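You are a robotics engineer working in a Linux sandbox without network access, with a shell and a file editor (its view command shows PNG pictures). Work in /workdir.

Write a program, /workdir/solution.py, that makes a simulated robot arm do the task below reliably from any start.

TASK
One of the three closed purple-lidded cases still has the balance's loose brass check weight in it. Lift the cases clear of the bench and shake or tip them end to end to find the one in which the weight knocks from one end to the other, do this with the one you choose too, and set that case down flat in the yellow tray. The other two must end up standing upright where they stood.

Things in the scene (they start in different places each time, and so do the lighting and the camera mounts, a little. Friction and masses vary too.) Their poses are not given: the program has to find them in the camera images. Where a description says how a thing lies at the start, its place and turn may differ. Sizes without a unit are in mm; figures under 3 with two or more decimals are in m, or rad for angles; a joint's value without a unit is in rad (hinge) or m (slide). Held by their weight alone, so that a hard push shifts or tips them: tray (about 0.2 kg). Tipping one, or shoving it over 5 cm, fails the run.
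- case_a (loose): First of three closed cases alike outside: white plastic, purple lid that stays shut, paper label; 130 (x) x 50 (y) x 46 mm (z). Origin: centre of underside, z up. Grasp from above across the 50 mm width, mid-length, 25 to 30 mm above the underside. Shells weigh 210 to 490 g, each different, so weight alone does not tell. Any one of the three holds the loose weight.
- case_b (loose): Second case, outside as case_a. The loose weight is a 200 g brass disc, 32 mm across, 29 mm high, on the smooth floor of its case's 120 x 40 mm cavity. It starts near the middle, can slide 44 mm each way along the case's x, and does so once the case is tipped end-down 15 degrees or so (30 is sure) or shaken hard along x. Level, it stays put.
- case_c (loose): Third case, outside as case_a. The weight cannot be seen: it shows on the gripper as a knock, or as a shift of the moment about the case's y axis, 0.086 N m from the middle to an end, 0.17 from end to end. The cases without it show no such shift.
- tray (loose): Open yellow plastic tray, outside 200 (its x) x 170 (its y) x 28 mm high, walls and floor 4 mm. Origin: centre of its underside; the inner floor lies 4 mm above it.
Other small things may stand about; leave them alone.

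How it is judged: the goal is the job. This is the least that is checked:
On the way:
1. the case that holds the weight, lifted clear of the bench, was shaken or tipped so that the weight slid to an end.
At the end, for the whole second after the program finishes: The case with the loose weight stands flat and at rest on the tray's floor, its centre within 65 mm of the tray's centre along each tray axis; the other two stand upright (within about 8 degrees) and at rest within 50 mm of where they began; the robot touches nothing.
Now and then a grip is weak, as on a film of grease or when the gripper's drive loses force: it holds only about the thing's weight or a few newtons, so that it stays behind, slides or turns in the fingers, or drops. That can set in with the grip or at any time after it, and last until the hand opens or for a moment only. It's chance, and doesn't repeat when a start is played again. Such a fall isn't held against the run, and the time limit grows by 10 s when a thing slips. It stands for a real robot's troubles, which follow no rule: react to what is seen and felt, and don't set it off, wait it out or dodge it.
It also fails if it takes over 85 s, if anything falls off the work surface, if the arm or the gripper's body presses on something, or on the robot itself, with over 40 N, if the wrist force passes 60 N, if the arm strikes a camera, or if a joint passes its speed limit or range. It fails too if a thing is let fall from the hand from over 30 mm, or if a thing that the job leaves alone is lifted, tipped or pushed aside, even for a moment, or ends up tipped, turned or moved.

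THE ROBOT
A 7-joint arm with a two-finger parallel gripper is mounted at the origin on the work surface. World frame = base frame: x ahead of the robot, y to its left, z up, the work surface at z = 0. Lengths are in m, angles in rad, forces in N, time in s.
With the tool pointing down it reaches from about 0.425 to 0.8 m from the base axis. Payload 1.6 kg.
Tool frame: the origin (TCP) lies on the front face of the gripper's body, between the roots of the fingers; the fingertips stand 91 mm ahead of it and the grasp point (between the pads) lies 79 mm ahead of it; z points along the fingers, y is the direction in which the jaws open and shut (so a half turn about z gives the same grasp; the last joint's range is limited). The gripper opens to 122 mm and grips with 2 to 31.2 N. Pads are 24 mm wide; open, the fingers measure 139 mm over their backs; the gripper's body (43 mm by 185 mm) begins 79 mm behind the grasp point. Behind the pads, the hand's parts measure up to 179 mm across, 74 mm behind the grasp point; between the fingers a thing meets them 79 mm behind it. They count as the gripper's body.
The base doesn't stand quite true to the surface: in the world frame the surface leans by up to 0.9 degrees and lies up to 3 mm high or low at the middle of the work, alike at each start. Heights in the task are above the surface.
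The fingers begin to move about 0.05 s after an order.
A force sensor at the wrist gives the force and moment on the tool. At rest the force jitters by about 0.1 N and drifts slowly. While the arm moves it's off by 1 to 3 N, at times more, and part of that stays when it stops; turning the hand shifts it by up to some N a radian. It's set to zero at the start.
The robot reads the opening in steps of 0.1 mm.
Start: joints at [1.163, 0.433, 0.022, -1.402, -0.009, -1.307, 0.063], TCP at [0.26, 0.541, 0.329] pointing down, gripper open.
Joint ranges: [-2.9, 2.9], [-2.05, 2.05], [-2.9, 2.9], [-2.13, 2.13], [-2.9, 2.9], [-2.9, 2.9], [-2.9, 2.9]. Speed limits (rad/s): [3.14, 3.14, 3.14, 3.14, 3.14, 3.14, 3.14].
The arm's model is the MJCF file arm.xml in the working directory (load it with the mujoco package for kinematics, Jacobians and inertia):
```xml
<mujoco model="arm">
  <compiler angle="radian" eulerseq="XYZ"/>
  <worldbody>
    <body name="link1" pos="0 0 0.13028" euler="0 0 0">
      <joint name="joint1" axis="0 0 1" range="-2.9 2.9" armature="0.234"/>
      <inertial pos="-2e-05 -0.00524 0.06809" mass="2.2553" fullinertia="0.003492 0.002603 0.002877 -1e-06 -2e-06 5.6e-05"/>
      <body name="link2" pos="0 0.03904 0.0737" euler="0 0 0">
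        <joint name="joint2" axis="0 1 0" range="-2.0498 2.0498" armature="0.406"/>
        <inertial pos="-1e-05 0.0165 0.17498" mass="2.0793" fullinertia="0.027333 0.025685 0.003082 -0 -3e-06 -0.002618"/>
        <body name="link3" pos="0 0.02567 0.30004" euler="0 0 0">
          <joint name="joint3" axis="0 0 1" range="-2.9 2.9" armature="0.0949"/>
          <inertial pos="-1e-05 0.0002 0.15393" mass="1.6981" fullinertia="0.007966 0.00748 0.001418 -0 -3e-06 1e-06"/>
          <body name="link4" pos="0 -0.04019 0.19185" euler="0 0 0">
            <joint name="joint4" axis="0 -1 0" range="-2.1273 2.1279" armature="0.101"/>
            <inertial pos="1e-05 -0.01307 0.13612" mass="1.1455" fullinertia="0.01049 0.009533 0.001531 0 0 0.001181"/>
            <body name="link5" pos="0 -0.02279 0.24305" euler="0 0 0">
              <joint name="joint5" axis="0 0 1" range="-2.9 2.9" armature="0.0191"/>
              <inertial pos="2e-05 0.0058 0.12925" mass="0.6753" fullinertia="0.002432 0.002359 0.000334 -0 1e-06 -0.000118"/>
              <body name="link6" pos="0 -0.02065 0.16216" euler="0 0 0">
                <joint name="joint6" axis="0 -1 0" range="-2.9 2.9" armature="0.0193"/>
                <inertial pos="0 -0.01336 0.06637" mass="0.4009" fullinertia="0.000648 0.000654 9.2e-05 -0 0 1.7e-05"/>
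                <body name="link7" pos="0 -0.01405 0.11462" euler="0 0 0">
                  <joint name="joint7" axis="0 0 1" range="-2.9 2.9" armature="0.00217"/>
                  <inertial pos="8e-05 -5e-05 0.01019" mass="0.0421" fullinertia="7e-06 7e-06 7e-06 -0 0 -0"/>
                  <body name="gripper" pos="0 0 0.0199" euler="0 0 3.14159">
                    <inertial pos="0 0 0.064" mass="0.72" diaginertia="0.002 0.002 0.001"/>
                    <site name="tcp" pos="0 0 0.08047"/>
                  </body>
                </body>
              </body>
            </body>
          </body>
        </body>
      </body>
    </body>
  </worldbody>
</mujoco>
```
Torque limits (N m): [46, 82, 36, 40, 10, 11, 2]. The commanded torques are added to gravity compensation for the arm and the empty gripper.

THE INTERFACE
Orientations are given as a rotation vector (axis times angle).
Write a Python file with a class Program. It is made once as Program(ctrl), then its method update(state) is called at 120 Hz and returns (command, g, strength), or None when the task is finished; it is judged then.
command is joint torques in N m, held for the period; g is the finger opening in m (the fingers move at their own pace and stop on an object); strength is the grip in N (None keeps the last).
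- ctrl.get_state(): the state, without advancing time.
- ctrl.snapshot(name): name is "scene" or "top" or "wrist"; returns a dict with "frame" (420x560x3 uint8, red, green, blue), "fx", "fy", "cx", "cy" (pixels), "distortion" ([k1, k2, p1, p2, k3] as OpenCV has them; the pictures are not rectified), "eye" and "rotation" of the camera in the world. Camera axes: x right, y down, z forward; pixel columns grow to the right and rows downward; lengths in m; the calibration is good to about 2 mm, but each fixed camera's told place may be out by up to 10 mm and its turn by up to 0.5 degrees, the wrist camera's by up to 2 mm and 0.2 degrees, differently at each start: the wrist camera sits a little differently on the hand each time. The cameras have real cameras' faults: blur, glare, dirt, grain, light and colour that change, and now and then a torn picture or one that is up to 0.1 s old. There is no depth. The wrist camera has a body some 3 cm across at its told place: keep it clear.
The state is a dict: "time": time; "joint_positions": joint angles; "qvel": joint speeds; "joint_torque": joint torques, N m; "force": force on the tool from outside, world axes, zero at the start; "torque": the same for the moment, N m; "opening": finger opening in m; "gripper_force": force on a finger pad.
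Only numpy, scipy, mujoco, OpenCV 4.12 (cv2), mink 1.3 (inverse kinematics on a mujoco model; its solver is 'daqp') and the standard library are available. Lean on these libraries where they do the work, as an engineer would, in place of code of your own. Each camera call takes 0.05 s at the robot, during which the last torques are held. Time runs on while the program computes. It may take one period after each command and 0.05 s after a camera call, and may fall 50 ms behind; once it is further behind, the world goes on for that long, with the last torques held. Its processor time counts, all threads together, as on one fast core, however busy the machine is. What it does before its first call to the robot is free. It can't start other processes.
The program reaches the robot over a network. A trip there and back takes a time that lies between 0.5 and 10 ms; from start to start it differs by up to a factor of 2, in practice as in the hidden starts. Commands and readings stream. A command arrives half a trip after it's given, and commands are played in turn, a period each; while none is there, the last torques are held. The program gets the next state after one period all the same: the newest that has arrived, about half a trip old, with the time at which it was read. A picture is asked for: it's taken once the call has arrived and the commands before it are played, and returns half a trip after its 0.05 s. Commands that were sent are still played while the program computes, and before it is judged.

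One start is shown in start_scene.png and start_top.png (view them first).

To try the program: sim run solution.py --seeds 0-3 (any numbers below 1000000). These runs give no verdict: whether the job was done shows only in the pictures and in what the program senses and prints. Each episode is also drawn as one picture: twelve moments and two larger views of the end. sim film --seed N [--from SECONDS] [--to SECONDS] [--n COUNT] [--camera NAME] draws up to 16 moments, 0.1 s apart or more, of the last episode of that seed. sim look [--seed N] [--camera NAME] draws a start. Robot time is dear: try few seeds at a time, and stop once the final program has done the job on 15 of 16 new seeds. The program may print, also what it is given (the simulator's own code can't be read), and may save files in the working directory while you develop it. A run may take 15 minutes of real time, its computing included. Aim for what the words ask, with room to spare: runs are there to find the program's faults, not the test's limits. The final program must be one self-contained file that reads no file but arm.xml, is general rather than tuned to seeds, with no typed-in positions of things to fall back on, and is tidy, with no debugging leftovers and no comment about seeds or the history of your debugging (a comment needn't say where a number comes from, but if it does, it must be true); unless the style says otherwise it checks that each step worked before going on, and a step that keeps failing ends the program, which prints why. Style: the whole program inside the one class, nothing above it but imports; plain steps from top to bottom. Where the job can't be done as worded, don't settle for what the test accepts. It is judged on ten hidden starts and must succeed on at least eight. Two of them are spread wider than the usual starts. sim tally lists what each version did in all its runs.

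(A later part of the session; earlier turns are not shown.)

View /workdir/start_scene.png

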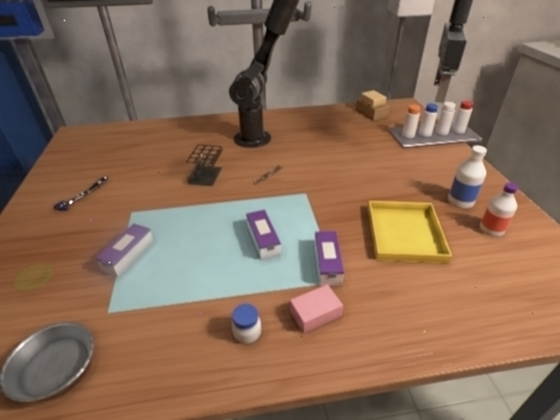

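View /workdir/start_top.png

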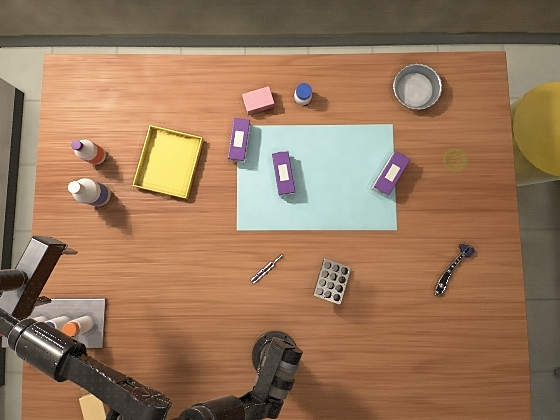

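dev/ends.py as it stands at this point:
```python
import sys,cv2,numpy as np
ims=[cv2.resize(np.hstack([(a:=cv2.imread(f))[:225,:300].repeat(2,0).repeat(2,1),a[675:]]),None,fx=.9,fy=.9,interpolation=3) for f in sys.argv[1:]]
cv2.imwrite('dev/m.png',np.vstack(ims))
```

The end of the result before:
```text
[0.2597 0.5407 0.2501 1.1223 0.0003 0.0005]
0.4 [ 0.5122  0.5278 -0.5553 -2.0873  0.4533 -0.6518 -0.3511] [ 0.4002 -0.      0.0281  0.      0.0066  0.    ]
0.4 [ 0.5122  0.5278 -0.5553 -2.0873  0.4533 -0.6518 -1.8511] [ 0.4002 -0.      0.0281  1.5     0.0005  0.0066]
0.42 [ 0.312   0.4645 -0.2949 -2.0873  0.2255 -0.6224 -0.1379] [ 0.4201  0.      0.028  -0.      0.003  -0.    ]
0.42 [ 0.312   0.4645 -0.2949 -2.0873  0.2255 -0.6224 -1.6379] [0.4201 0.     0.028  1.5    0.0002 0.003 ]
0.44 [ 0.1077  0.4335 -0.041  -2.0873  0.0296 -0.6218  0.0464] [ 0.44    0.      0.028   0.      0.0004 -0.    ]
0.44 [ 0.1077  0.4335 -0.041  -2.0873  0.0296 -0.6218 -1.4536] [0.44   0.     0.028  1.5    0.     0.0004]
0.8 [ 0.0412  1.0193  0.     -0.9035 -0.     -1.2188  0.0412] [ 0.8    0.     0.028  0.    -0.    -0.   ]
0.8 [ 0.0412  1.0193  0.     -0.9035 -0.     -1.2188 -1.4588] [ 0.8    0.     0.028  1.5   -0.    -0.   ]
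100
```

```bash
cd /workdir; sim run solution.py --seeds 1000-1003; python dev/ends.py pics/film_*_100[0-3].png
```

View /workdir/dev/m.png

```text
seed 1000: ran (23.62 s, 0.13 s of it while the program computed)
  peaks (forces smoothed over 0.04 s; joint_speed as a share of its limit): {'wrist_N': 9.51, 'joint_speed': 0.61}
  printed:
     15.4 s  The moment shifts by 0.178 N m from end to end.
     22.3 s  Done: the case with the weight stands in the tray.
seed 1001: ran (64.4 s, 0.06 s of it while the program computed)
  peaks (forces smoothed over 0.04 s; joint_speed as a share of its limit): {'wrist_N': 7.34, 'joint_speed': 0.65}
  printed:
     14.4 s  The moment shifts by 0.011 N m from end to end.
     23.4 s  The case is no longer in the fingers.
     24.5 s  Case 2 is not dealt with yet; taking it again.
     35.8 s  The moment shifts by -0.001 N m from end to end.
     53.8 s  The moment shifts by 0.182 N m from end to end.
     63.1 s  Done: the case with the weight stands in the tray.
seed 1002: ran (22.89 s, 0.12 s of it while the program computed)
  peaks (forces smoothed over 0.04 s; joint_speed as a share of its limit): {'wrist_N': 6.84, 'joint_speed': 0.54}
  printed:
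     14.2 s  The moment shifts by 0.172 N m from end to end.
     21.6 s  Done: the case with the weight stands in the tray.
seed 1003: ran (55.01 s)
  peaks (forces smoothed over 0.04 s; joint_speed as a share of its limit): {'wrist_N': 8.12, 'joint_speed': 0.61}
  printed:
     14.2 s  The moment shifts by 0.007 N m from end to end.
     29.9 s  The moment shifts by 0.010 N m from end to end.
     44.8 s  The moment shifts by 0.186 N m from end to end.
     53.7 s  Done: the case with the weight stands in the tray.
seed 1000 drawn, picture: /workdir/pics/film_13_1000.png
seed 1001 drawn, picture: /workdir/pics/film_13_1001.png
seed 1002 drawn, picture: /workdir/pics/film_13_1002.png
seed 1003 drawn, picture: /workdir/pics/film_13_1003.png
4 run
```

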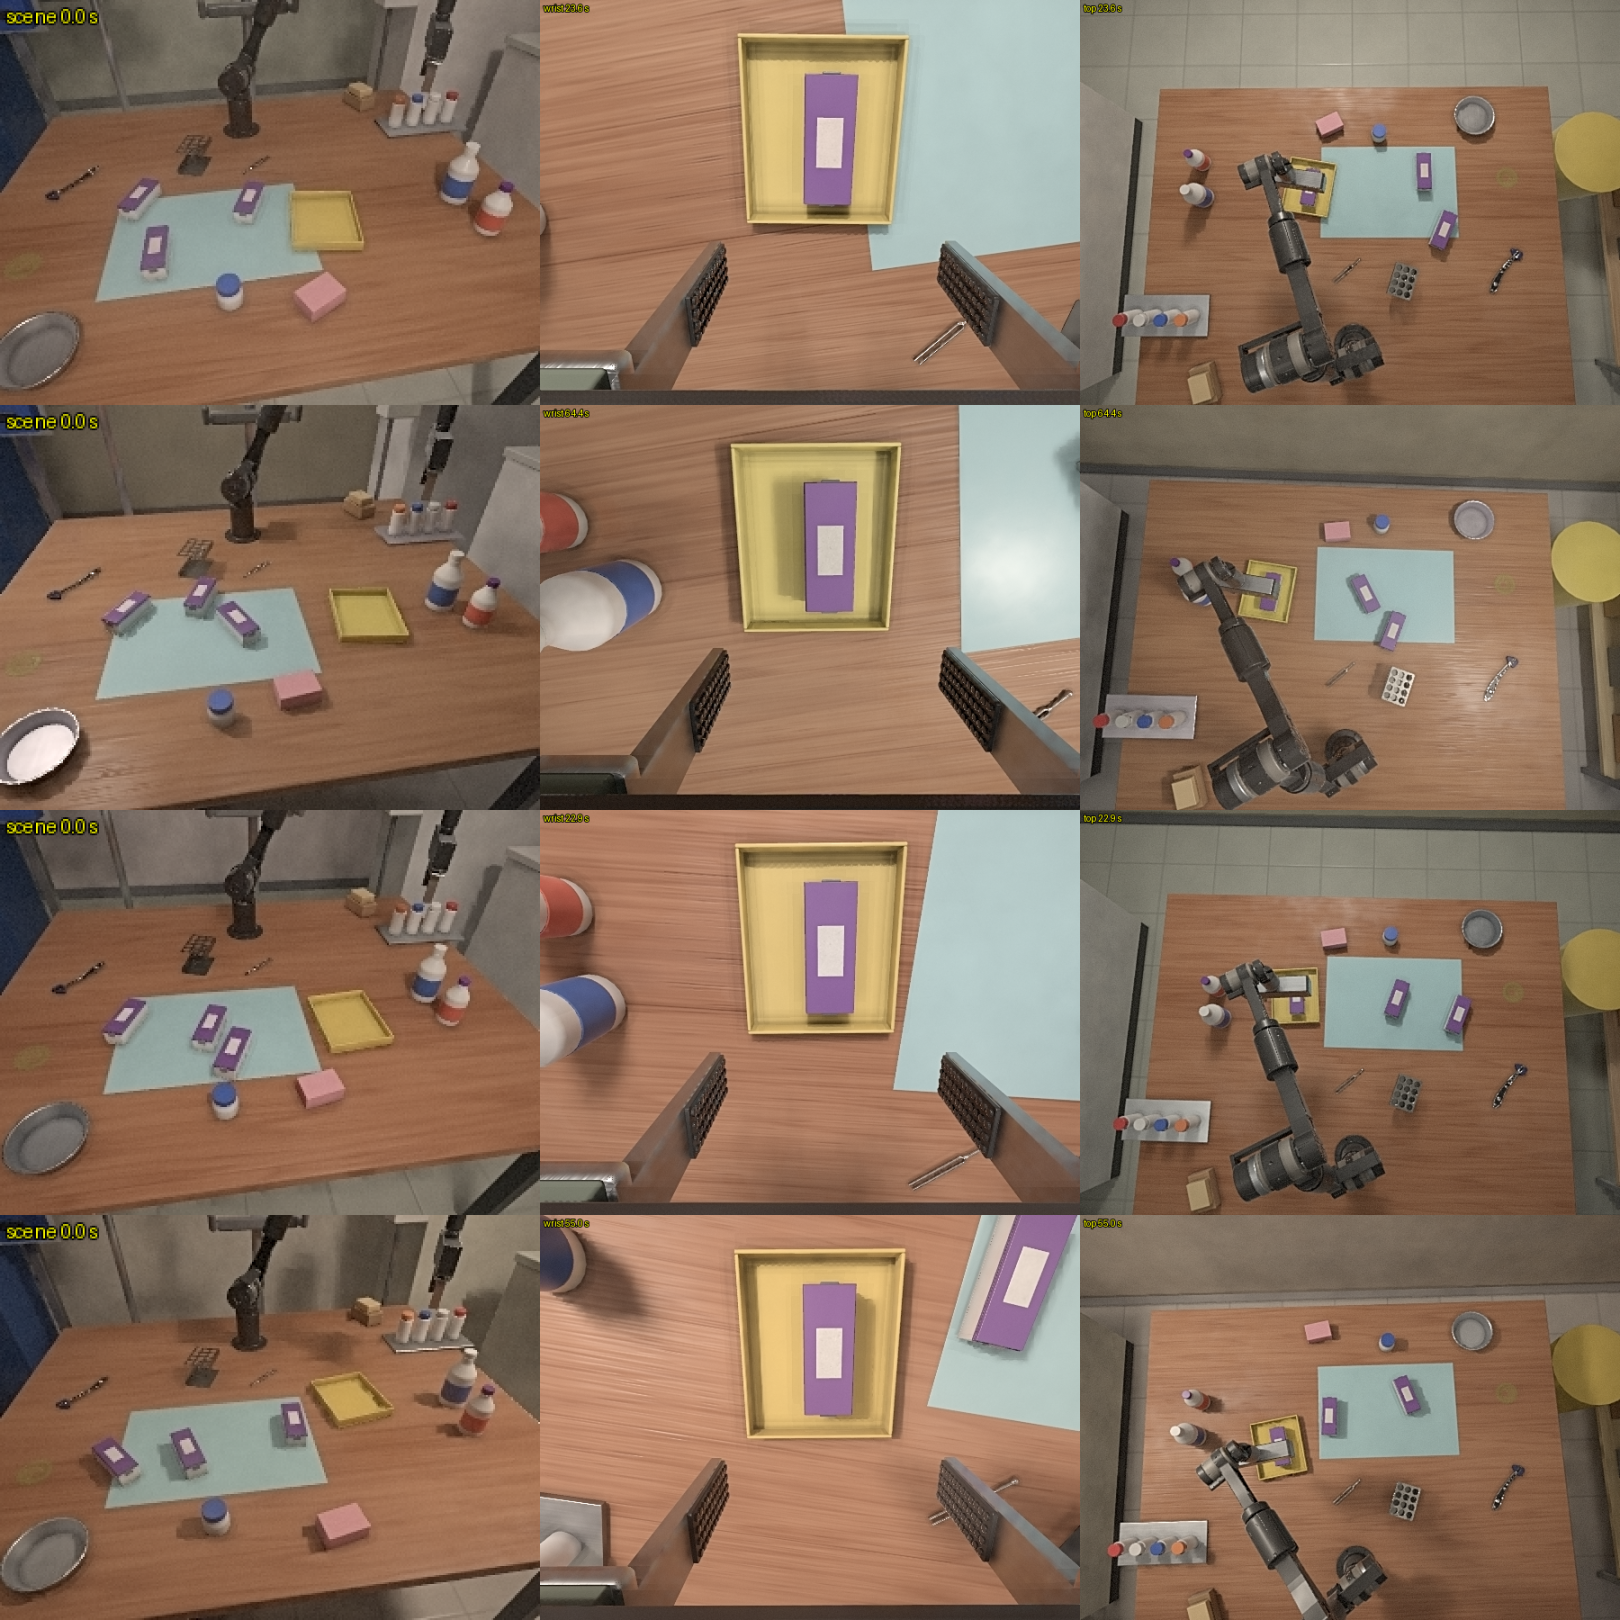

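```bash
cd /workdir; sim film --seed 1001 --from 21.5 --to 24 --n 12; sim run solution.py --seeds 1004-1009; python dev/ends.py pics/film_*_100[4-6].png; cp dev/m.png dev/m2.png; python dev/ends.py pics/film_*_100[7-9].png; cp $(ls -t pics/part_*_1001.png | head -1) dev/part.png
```

View /workdir/dev/part.png

View /workdir/dev/m2.png

View /workdir/dev/m.png

```text
picture: /workdir/pics/part_1_1001.png
seed 1004: ran (41.78 s)
  peaks (forces smoothed over 0.04 s; joint_speed as a share of its limit): {'wrist_N': 7.81, 'joint_speed': 0.62}
  printed:
     14.5 s  The moment shifts by 0.009 N m from end to end.
     32.0 s  The moment shifts by 0.183 N m from end to end.
     40.5 s  Done: the case with the weight stands in the tray.
seed 1005: ran (23.41 s, 0.12 s of it while the program computed)
  peaks (forces smoothed over 0.04 s; joint_speed as a share of its limit): {'wrist_N': 9.44, 'joint_speed': 0.54}
  printed:
     14.3 s  The moment shifts by 0.167 N m from end to end.
     22.1 s  Done: the case with the weight stands in the tray.
seed 1006: ran (23.47 s, 0.12 s of it while the program computed)
  peaks (forces smoothed over 0.04 s; joint_speed as a share of its limit): {'wrist_N': 6.71, 'joint_speed': 0.61}
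  printed:
     15.1 s  The moment shifts by 0.173 N m from end to end.
     22.2 s  Done: the case with the weight stands in the tray.
seed 1007: ran (39.48 s, 0.13 s of it while the program computed)
  peaks (forces smoothed over 0.04 s; joint_speed as a share of its limit): {'wrist_N': 6.88, 'joint_speed': 0.57}
  printed:
     14.7 s  The moment shifts by 0.020 N m from end to end.
     30.8 s  The moment shifts by 0.158 N m from end to end.
     38.2 s  Done: the case with the weight stands in the tray.
seed 1008: ran (23.88 s, 0.17 s of it while the program computed)
  peaks (forces smoothed over 0.04 s; joint_speed as a share of its limit): {'wrist_N': 7.28, 'joint_speed': 0.6}
  printed:
     14.9 s  The moment shifts by 0.189 N m from end to end.
     22.6 s  Done: the case with the weight stands in the tray.
seed 1009: ran (57.36 s, 0.12 s of it while the program computed)
  peaks (forces smoothed over 0.04 s; joint_speed as a share of its limit): {'wrist_N': 7.38, 'joint_speed': 0.65}
  printed:
     14.3 s  The moment shifts by 0.021 N m from end to end.
     31.3 s  The moment shifts by 0.016 N m from end to end.
     47.0 s  The moment shifts by 0.183 N m from end to end.
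     56.1 s  Done: the case with the weight stands in the tray.
seed 1004 drawn, picture: /workdir/pics/film_19_1004.png
seed 1005 drawn, picture: /workdir/pics/film_19_1005.png
seed 1006 drawn, picture: /workdir/pics/film_19_1006.png
seed 1007 drawn, picture: /workdir/pics/film_19_1007.png
seed 1008 drawn, picture: /workdir/pics/film_19_1008.png
seed 1009 drawn, picture: /workdir/pics/film_19_1009.png
6 run
```

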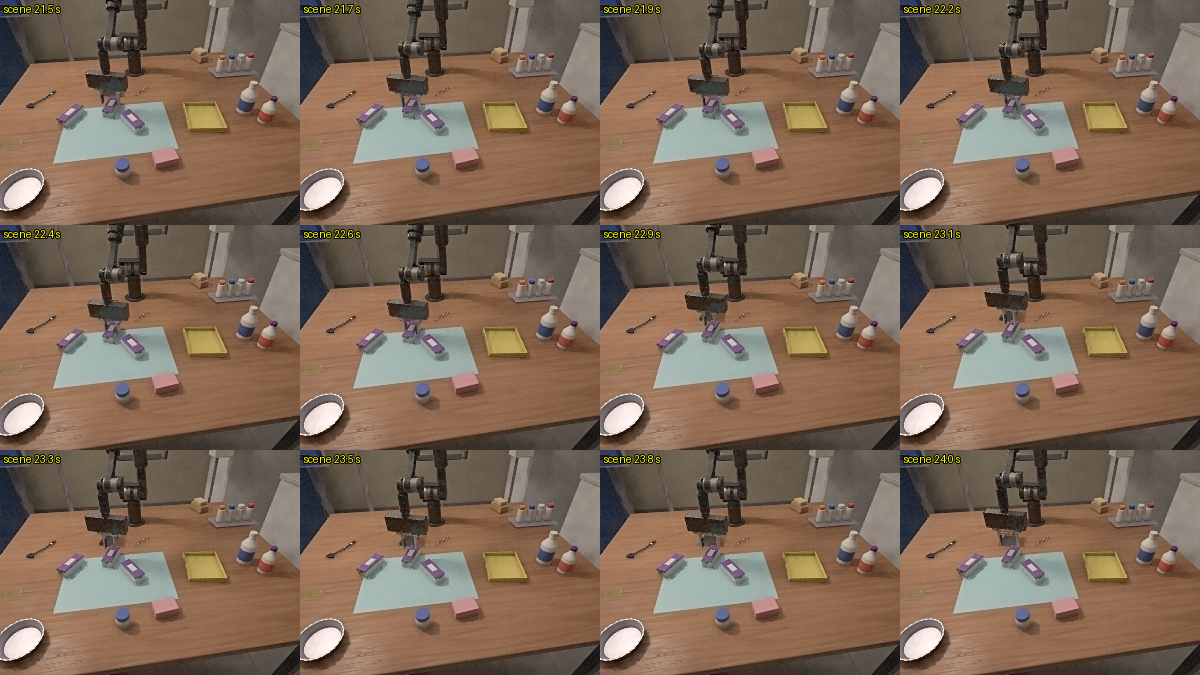

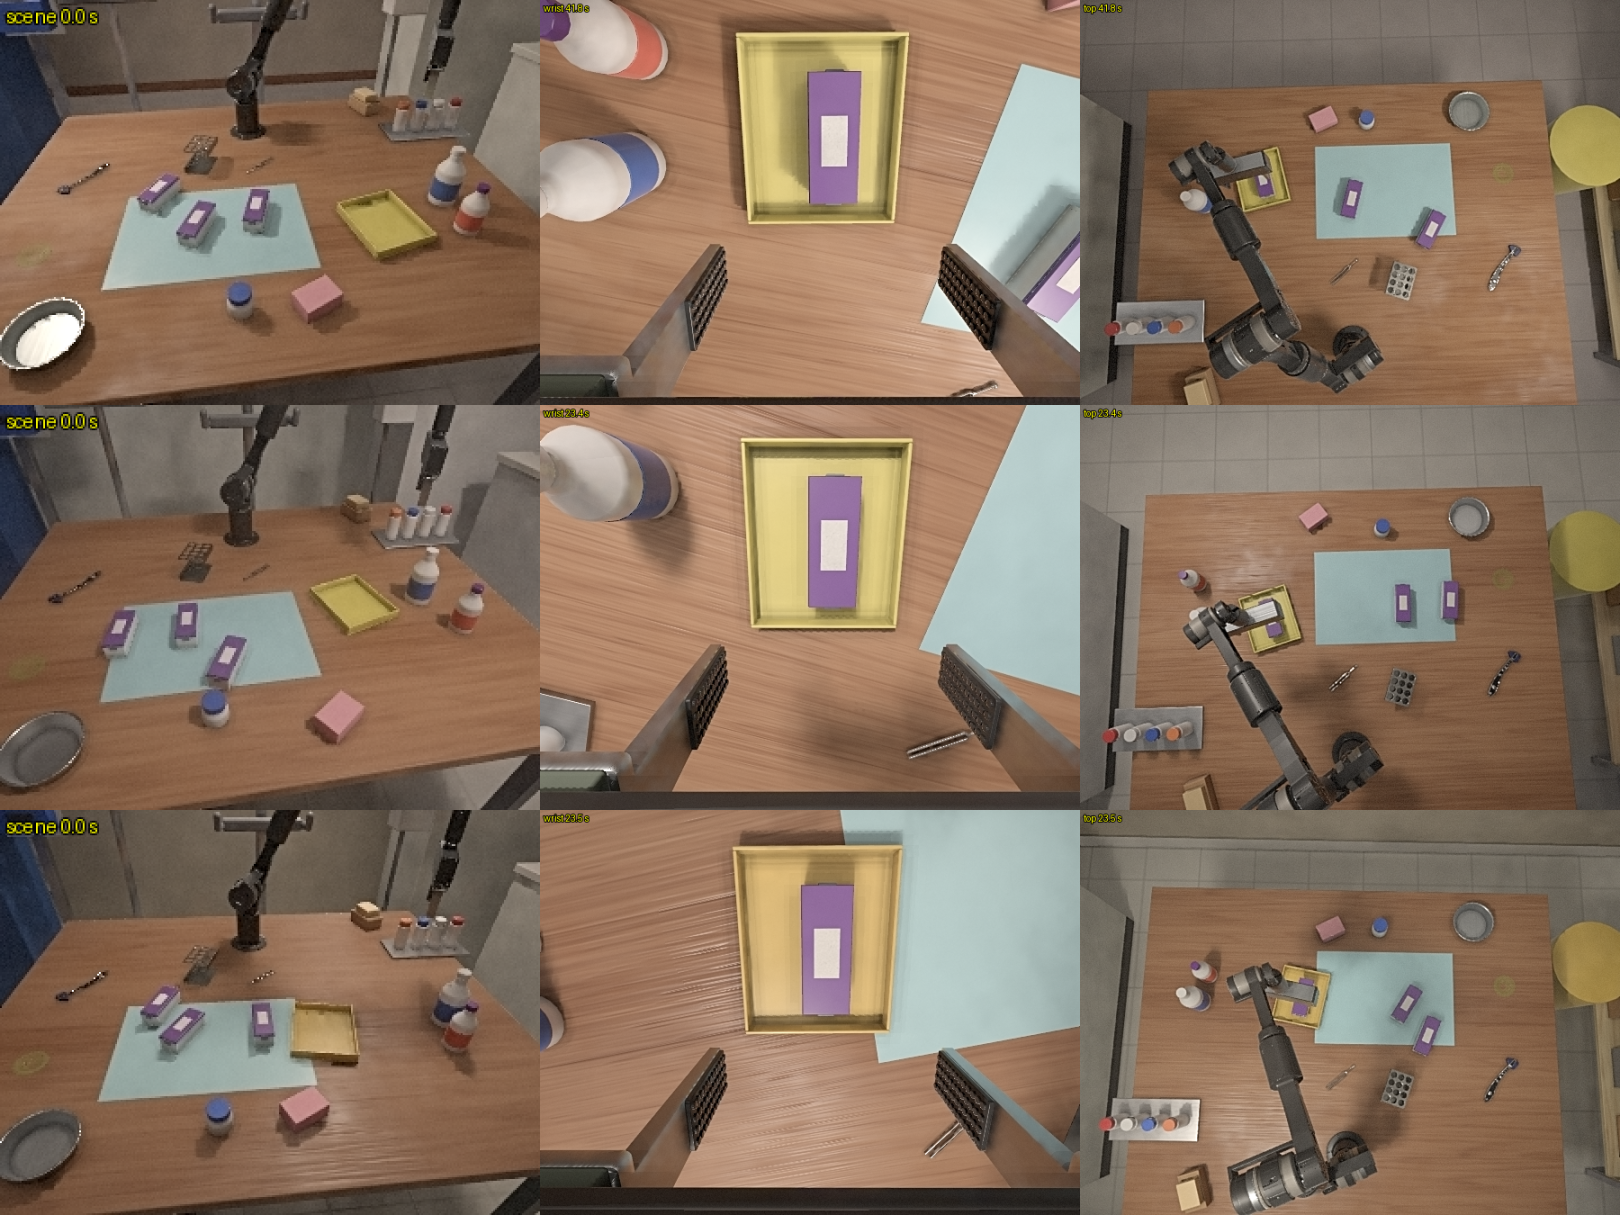

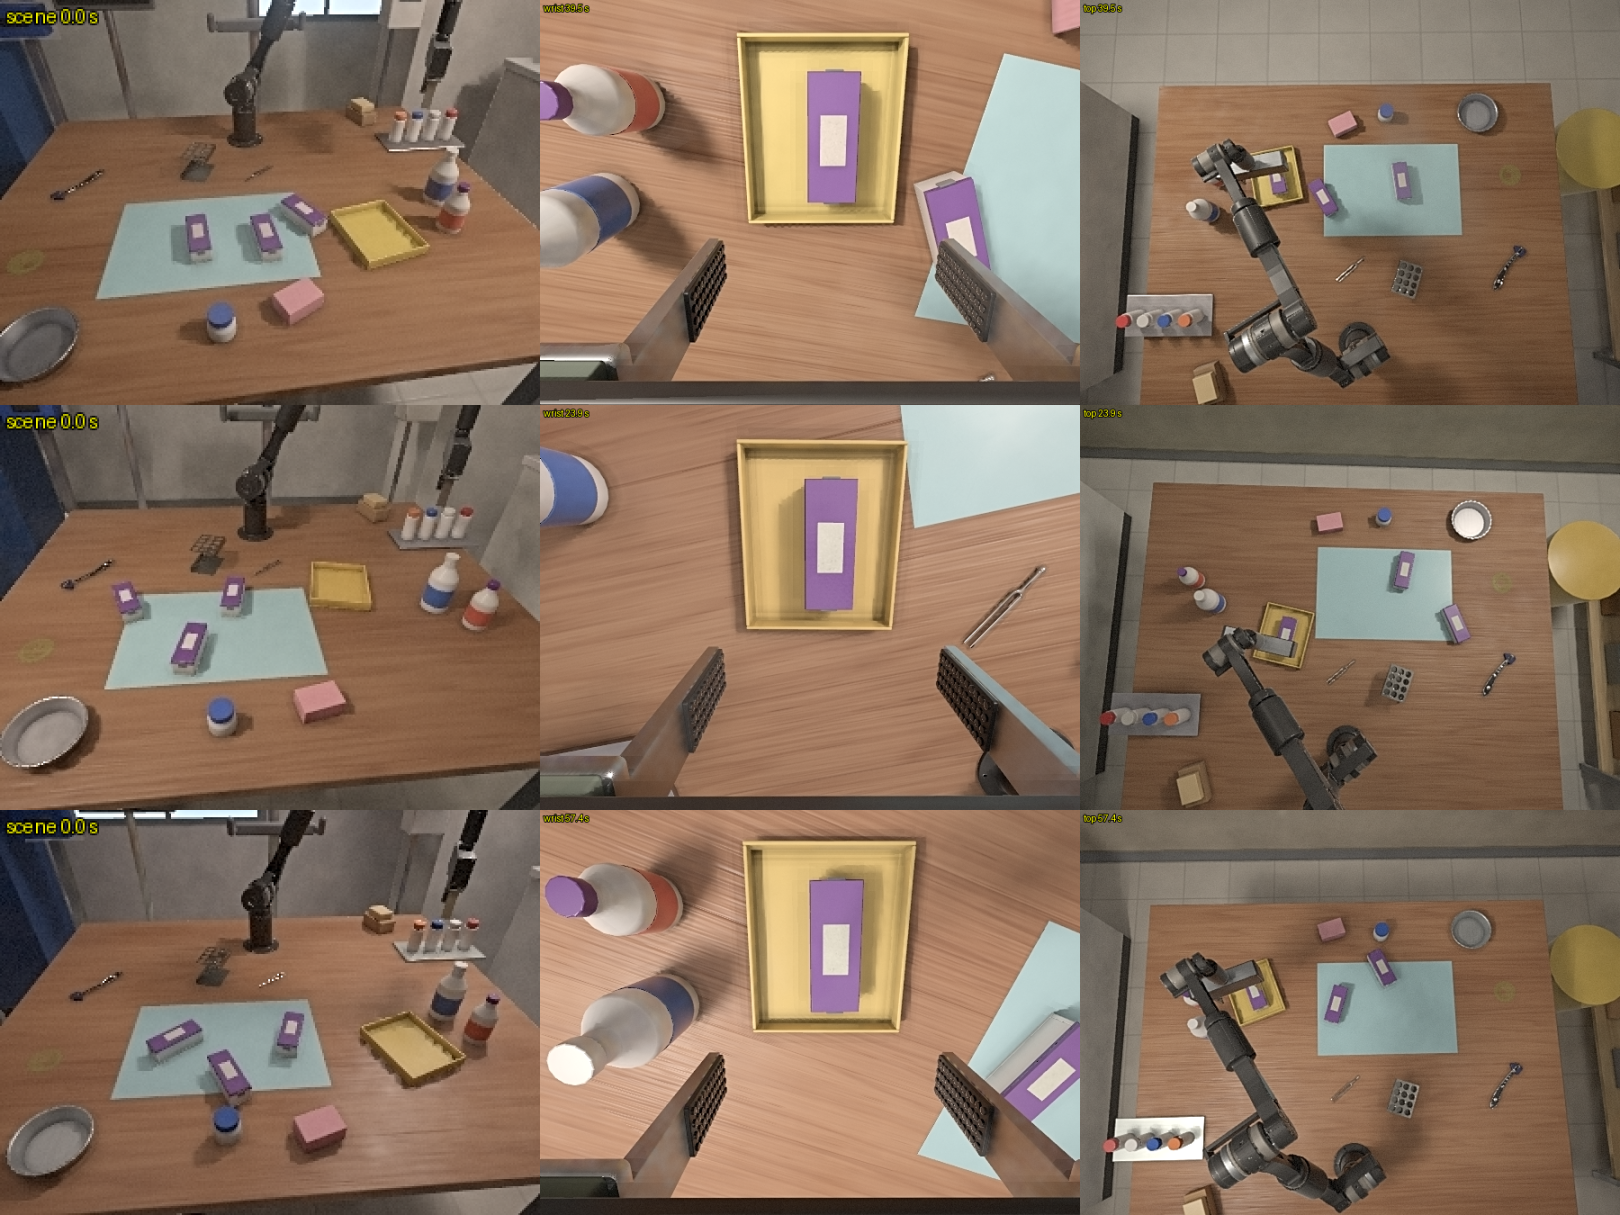

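```bash
cd /workdir; sim run solution.py --seeds 1010-1015; python -c "
import cv2,numpy as np,glob
fs=sorted(glob.glob('pics/film_*_10[01][0-9].png'),key=lambda f:f[-8:]);o=[];w=[]
for f in fs:
    a=cv2.imread(f);g=lambda i:cv2.cvtColor(i,6).astype('f4');s,e=g(a[:225,:300]),g(a[450:675,900:]);e*=s.mean()/e.mean()
    o.append(cv2.resize(np.clip(np.dstack([e,e,s])*1.3,0,255).astype('u1')[50:200],None,fx=1.7,fy=1.7,interpolation=2));w.append(cv2.resize(a[675:],None,fx=.7,fy=.7,interpolation=3))
cv2.imwrite('dev/m2.png',np.vstack([np.hstack(o[i:i+4]) for i in range(0,16,4)]));cv2.imwrite('dev/m.png',np.vstack([np.hstack(w[i:i+2]) for i in range(10,16,2)]))"; sim tally
```

View /workdir/dev/m.png

View /workdir/dev/m2.png

```text
seed 1010: ran (61.22 s, 0.17 s of it while the program computed)
  peaks (forces smoothed over 0.04 s; joint_speed as a share of its limit): {'wrist_N': 7.34, 'joint_speed': 0.61}
  printed:
     17.8 s  The moment shifts by -0.010 N m from end to end.
     34.9 s  The moment shifts by 0.006 N m from end to end.
     50.3 s  The moment shifts by 0.168 N m from end to end.
     59.9 s  Done: the case with the weight stands in the tray.
seed 1011: ran (57.42 s, 0.15 s of it while the program computed)
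  peaks (forces smoothed over 0.04 s; joint_speed as a share of its limit): {'wrist_N': 6.68, 'joint_speed': 0.76}
  printed:
     14.0 s  The moment shifts by 0.014 N m from end to end.
     30.6 s  The moment shifts by 0.001 N m from end to end.
     47.6 s  The moment shifts by 0.176 N m from end to end.
     56.1 s  Done: the case with the weight stands in the tray.
seed 1012: ran (57.08 s, 0.2 s of it while the program computed)
  peaks (forces smoothed over 0.04 s; joint_speed as a share of its limit): {'wrist_N': 7.26, 'joint_speed': 0.61}
  printed:
     14.7 s  The moment shifts by 0.008 N m from end to end.
     31.6 s  The moment shifts by 0.012 N m from end to end.
     47.4 s  The moment shifts by 0.176 N m from end to end.
     55.8 s  Done: the case with the weight stands in the tray.
seed 1013: ran (40.08 s, 0.17 s of it while the program computed)
  peaks (forces smoothed over 0.04 s; joint_speed as a share of its limit): {'wrist_N': 8.75, 'joint_speed': 0.75}
  printed:
     14.0 s  The moment shifts by 0.005 N m from end to end.
     30.9 s  The moment shifts by 0.179 N m from end to end.
     38.8 s  Done: the case with the weight stands in the tray.
seed 1014: ran (24.04 s, 0.12 s of it while the program computed)
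  peaks (forces smoothed over 0.04 s; joint_speed as a share of its limit): {'wrist_N': 7.15, 'joint_speed': 0.59}
  printed:
     15.1 s  The moment shifts by 0.176 N m from end to end.
     22.7 s  Done: the case with the weight stands in the tray.
seed 1015: ran (23.85 s, 0.13 s of it while the program computed)
  peaks (forces smoothed over 0.04 s; joint_speed as a share of its limit): {'wrist_N': 8.52, 'joint_speed': 0.61}
  printed:
     14.8 s  The moment shifts by 0.179 N m from end to end.
     22.6 s  Done: the case with the weight stands in the tray.
seed 1010 drawn, picture: /workdir/pics/film_25_1010.png
seed 1011 drawn, picture: /workdir/pics/film_25_1011.png
seed 1012 drawn, picture: /workdir/pics/film_25_1012.png
seed 1013 drawn, picture: /workdir/pics/film_25_1013.png
seed 1014 drawn, picture: /workdir/pics/film_25_1014.png
seed 1015 drawn, picture: /workdir/pics/film_25_1015.png
6 run
version 1, dev/probe.py: 1 runs, on seeds 0; peak wrist force 2 N, highest fall 0 mm, largest shift of a thing to be left alone 0 mm
version 2, dev/p2.py: 1 runs, on seeds 0; peak wrist force 9 N, highest fall 4 mm, largest shift of a thing to be left alone 0 mm
version 3, dev/logged.py: 1 runs, on seeds 0; peak wrist force 0 N, highest fall 0 mm, largest shift of a thing to be left alone 0 mm
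version 4, dev/logged.py: 1 runs, on seeds 0; peak wrist force 10 N, highest fall 0 mm, largest shift of a thing to be left alone 0 mm
version 5, dev/logged.py: 1 runs, on seeds 11; peak wrist force 9 N, highest fall 6 mm, largest shift of a thing to be left alone 0 mm
version 6, dev/logged.py: 4 runs, on seeds 39-42; peak wrist force 9 N, highest fall 39 mm, largest shift of a thing to be left alone 0 mm
version 7, solution.py as it stands: 16 runs, on seeds 1000-1015; peak wrist force 10 N, highest fall 6 mm, largest shift of a thing to be left alone 0 mm
```

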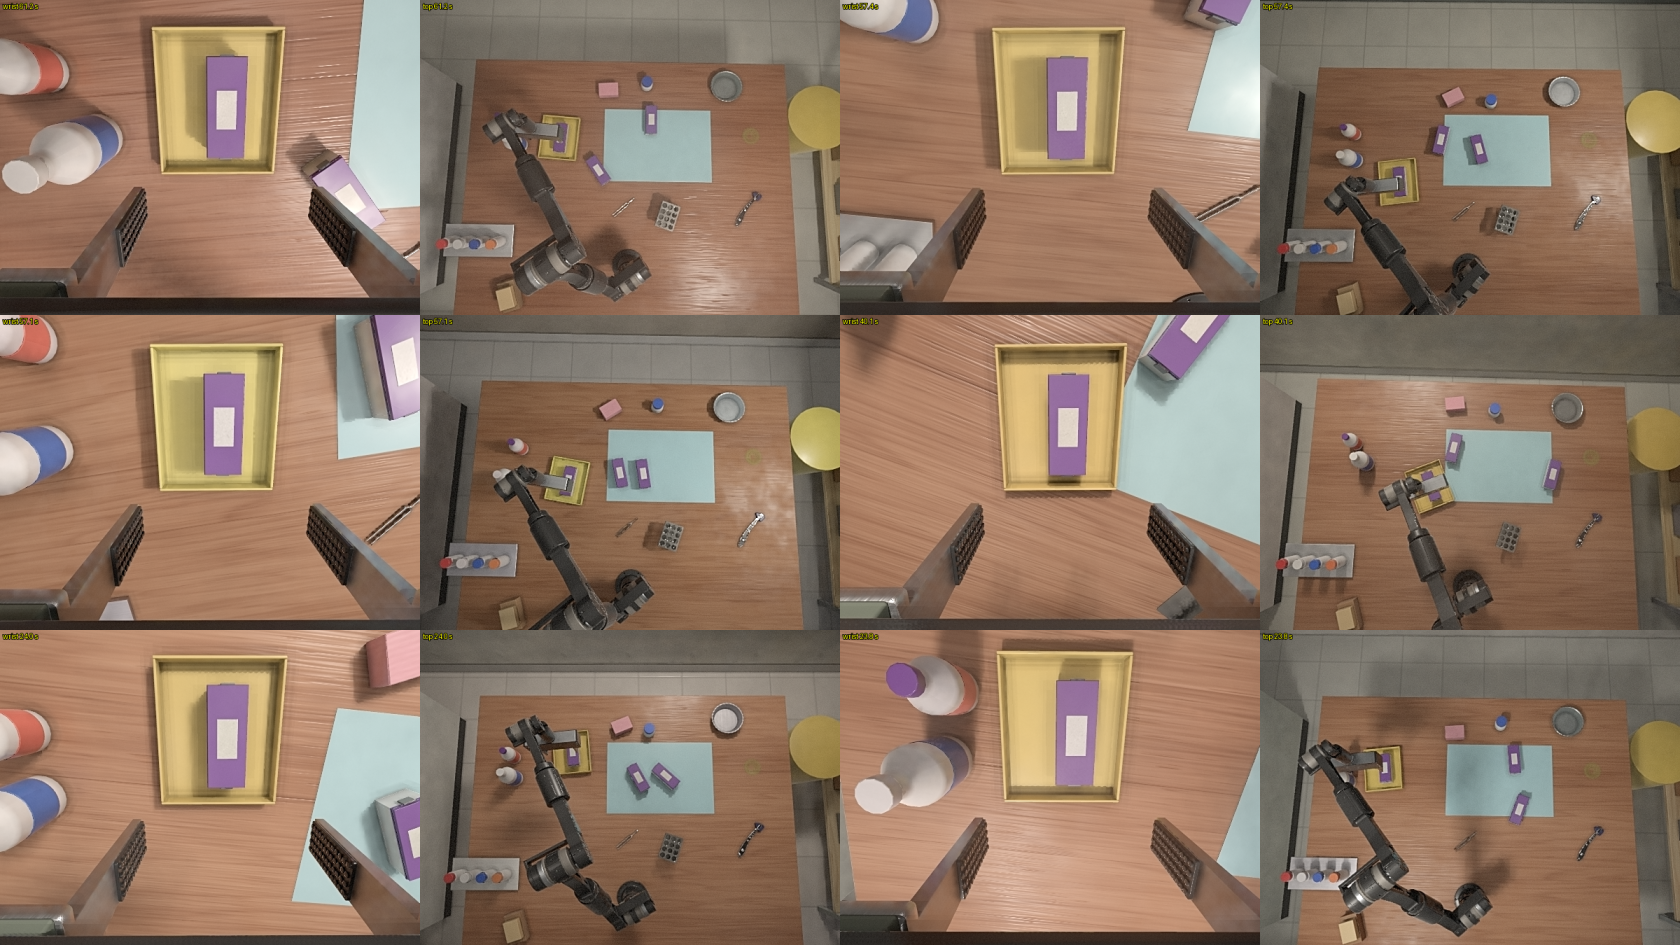

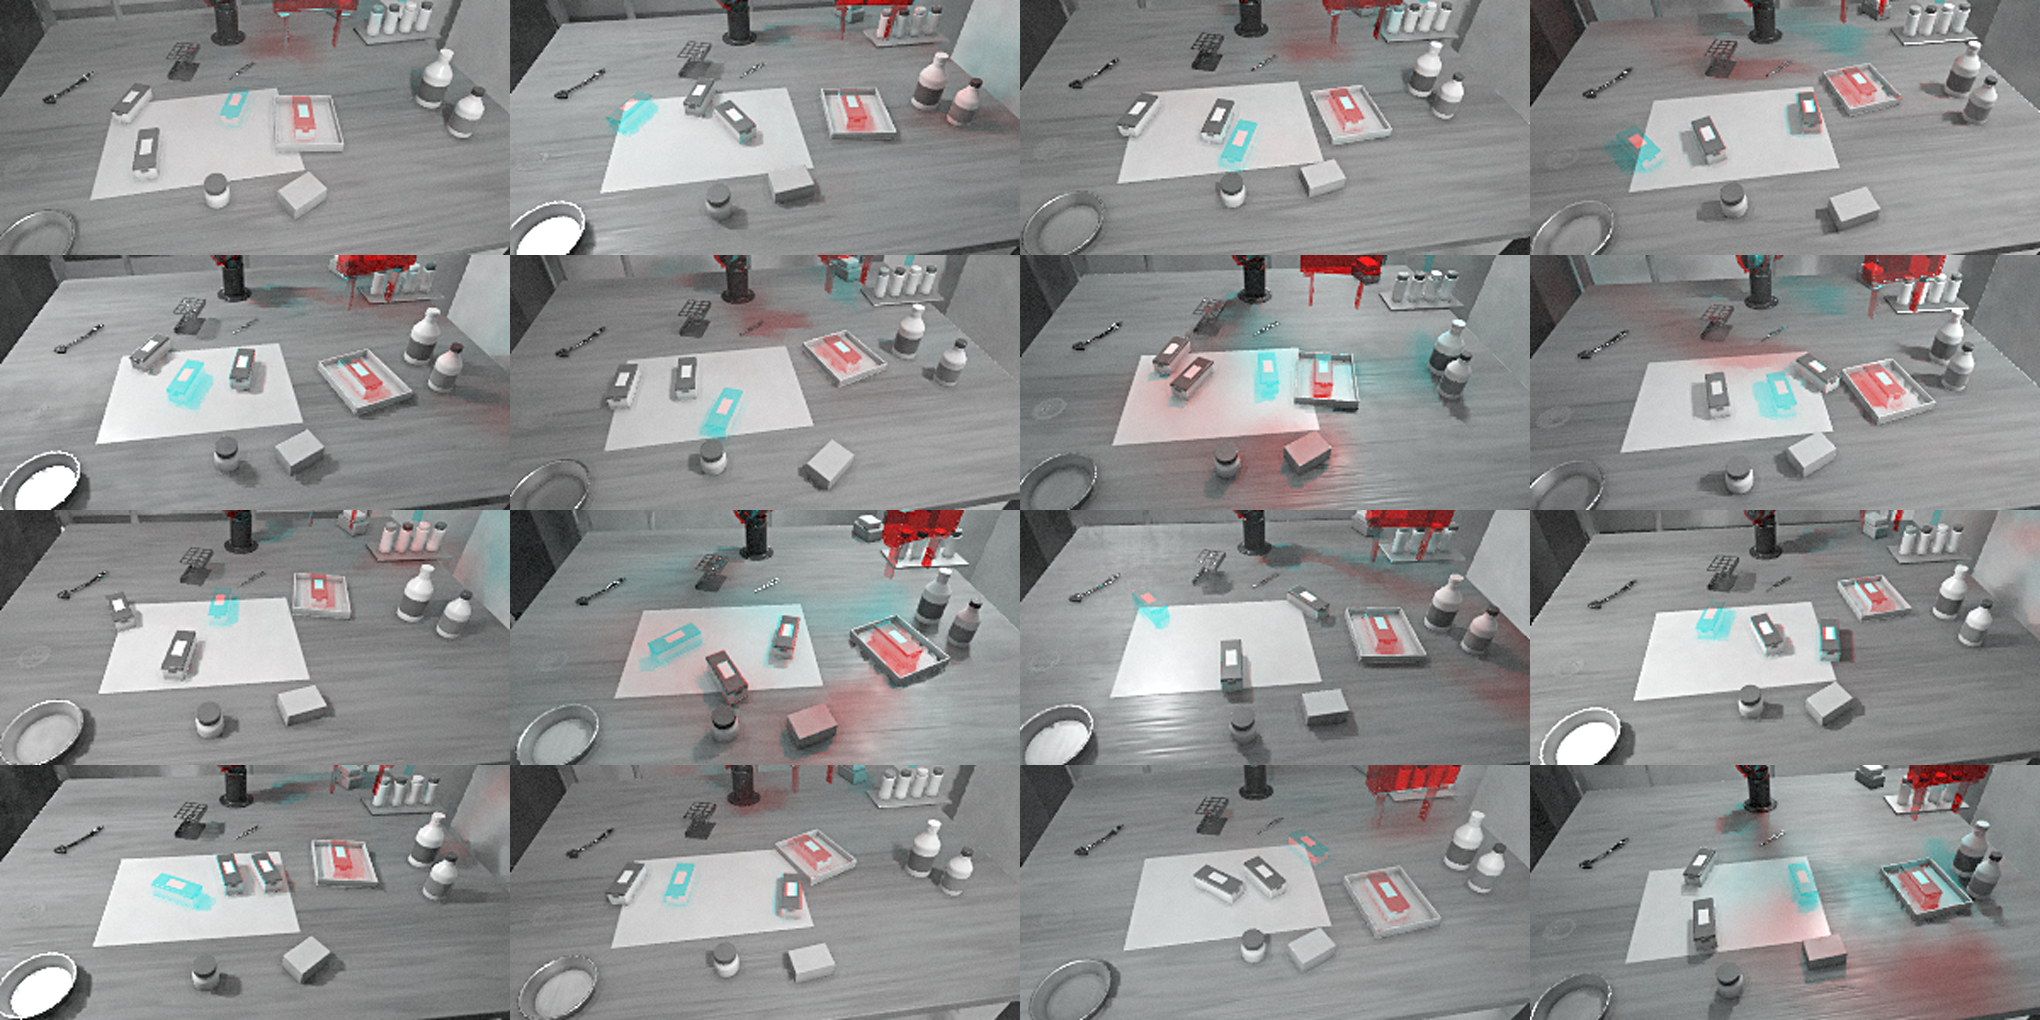

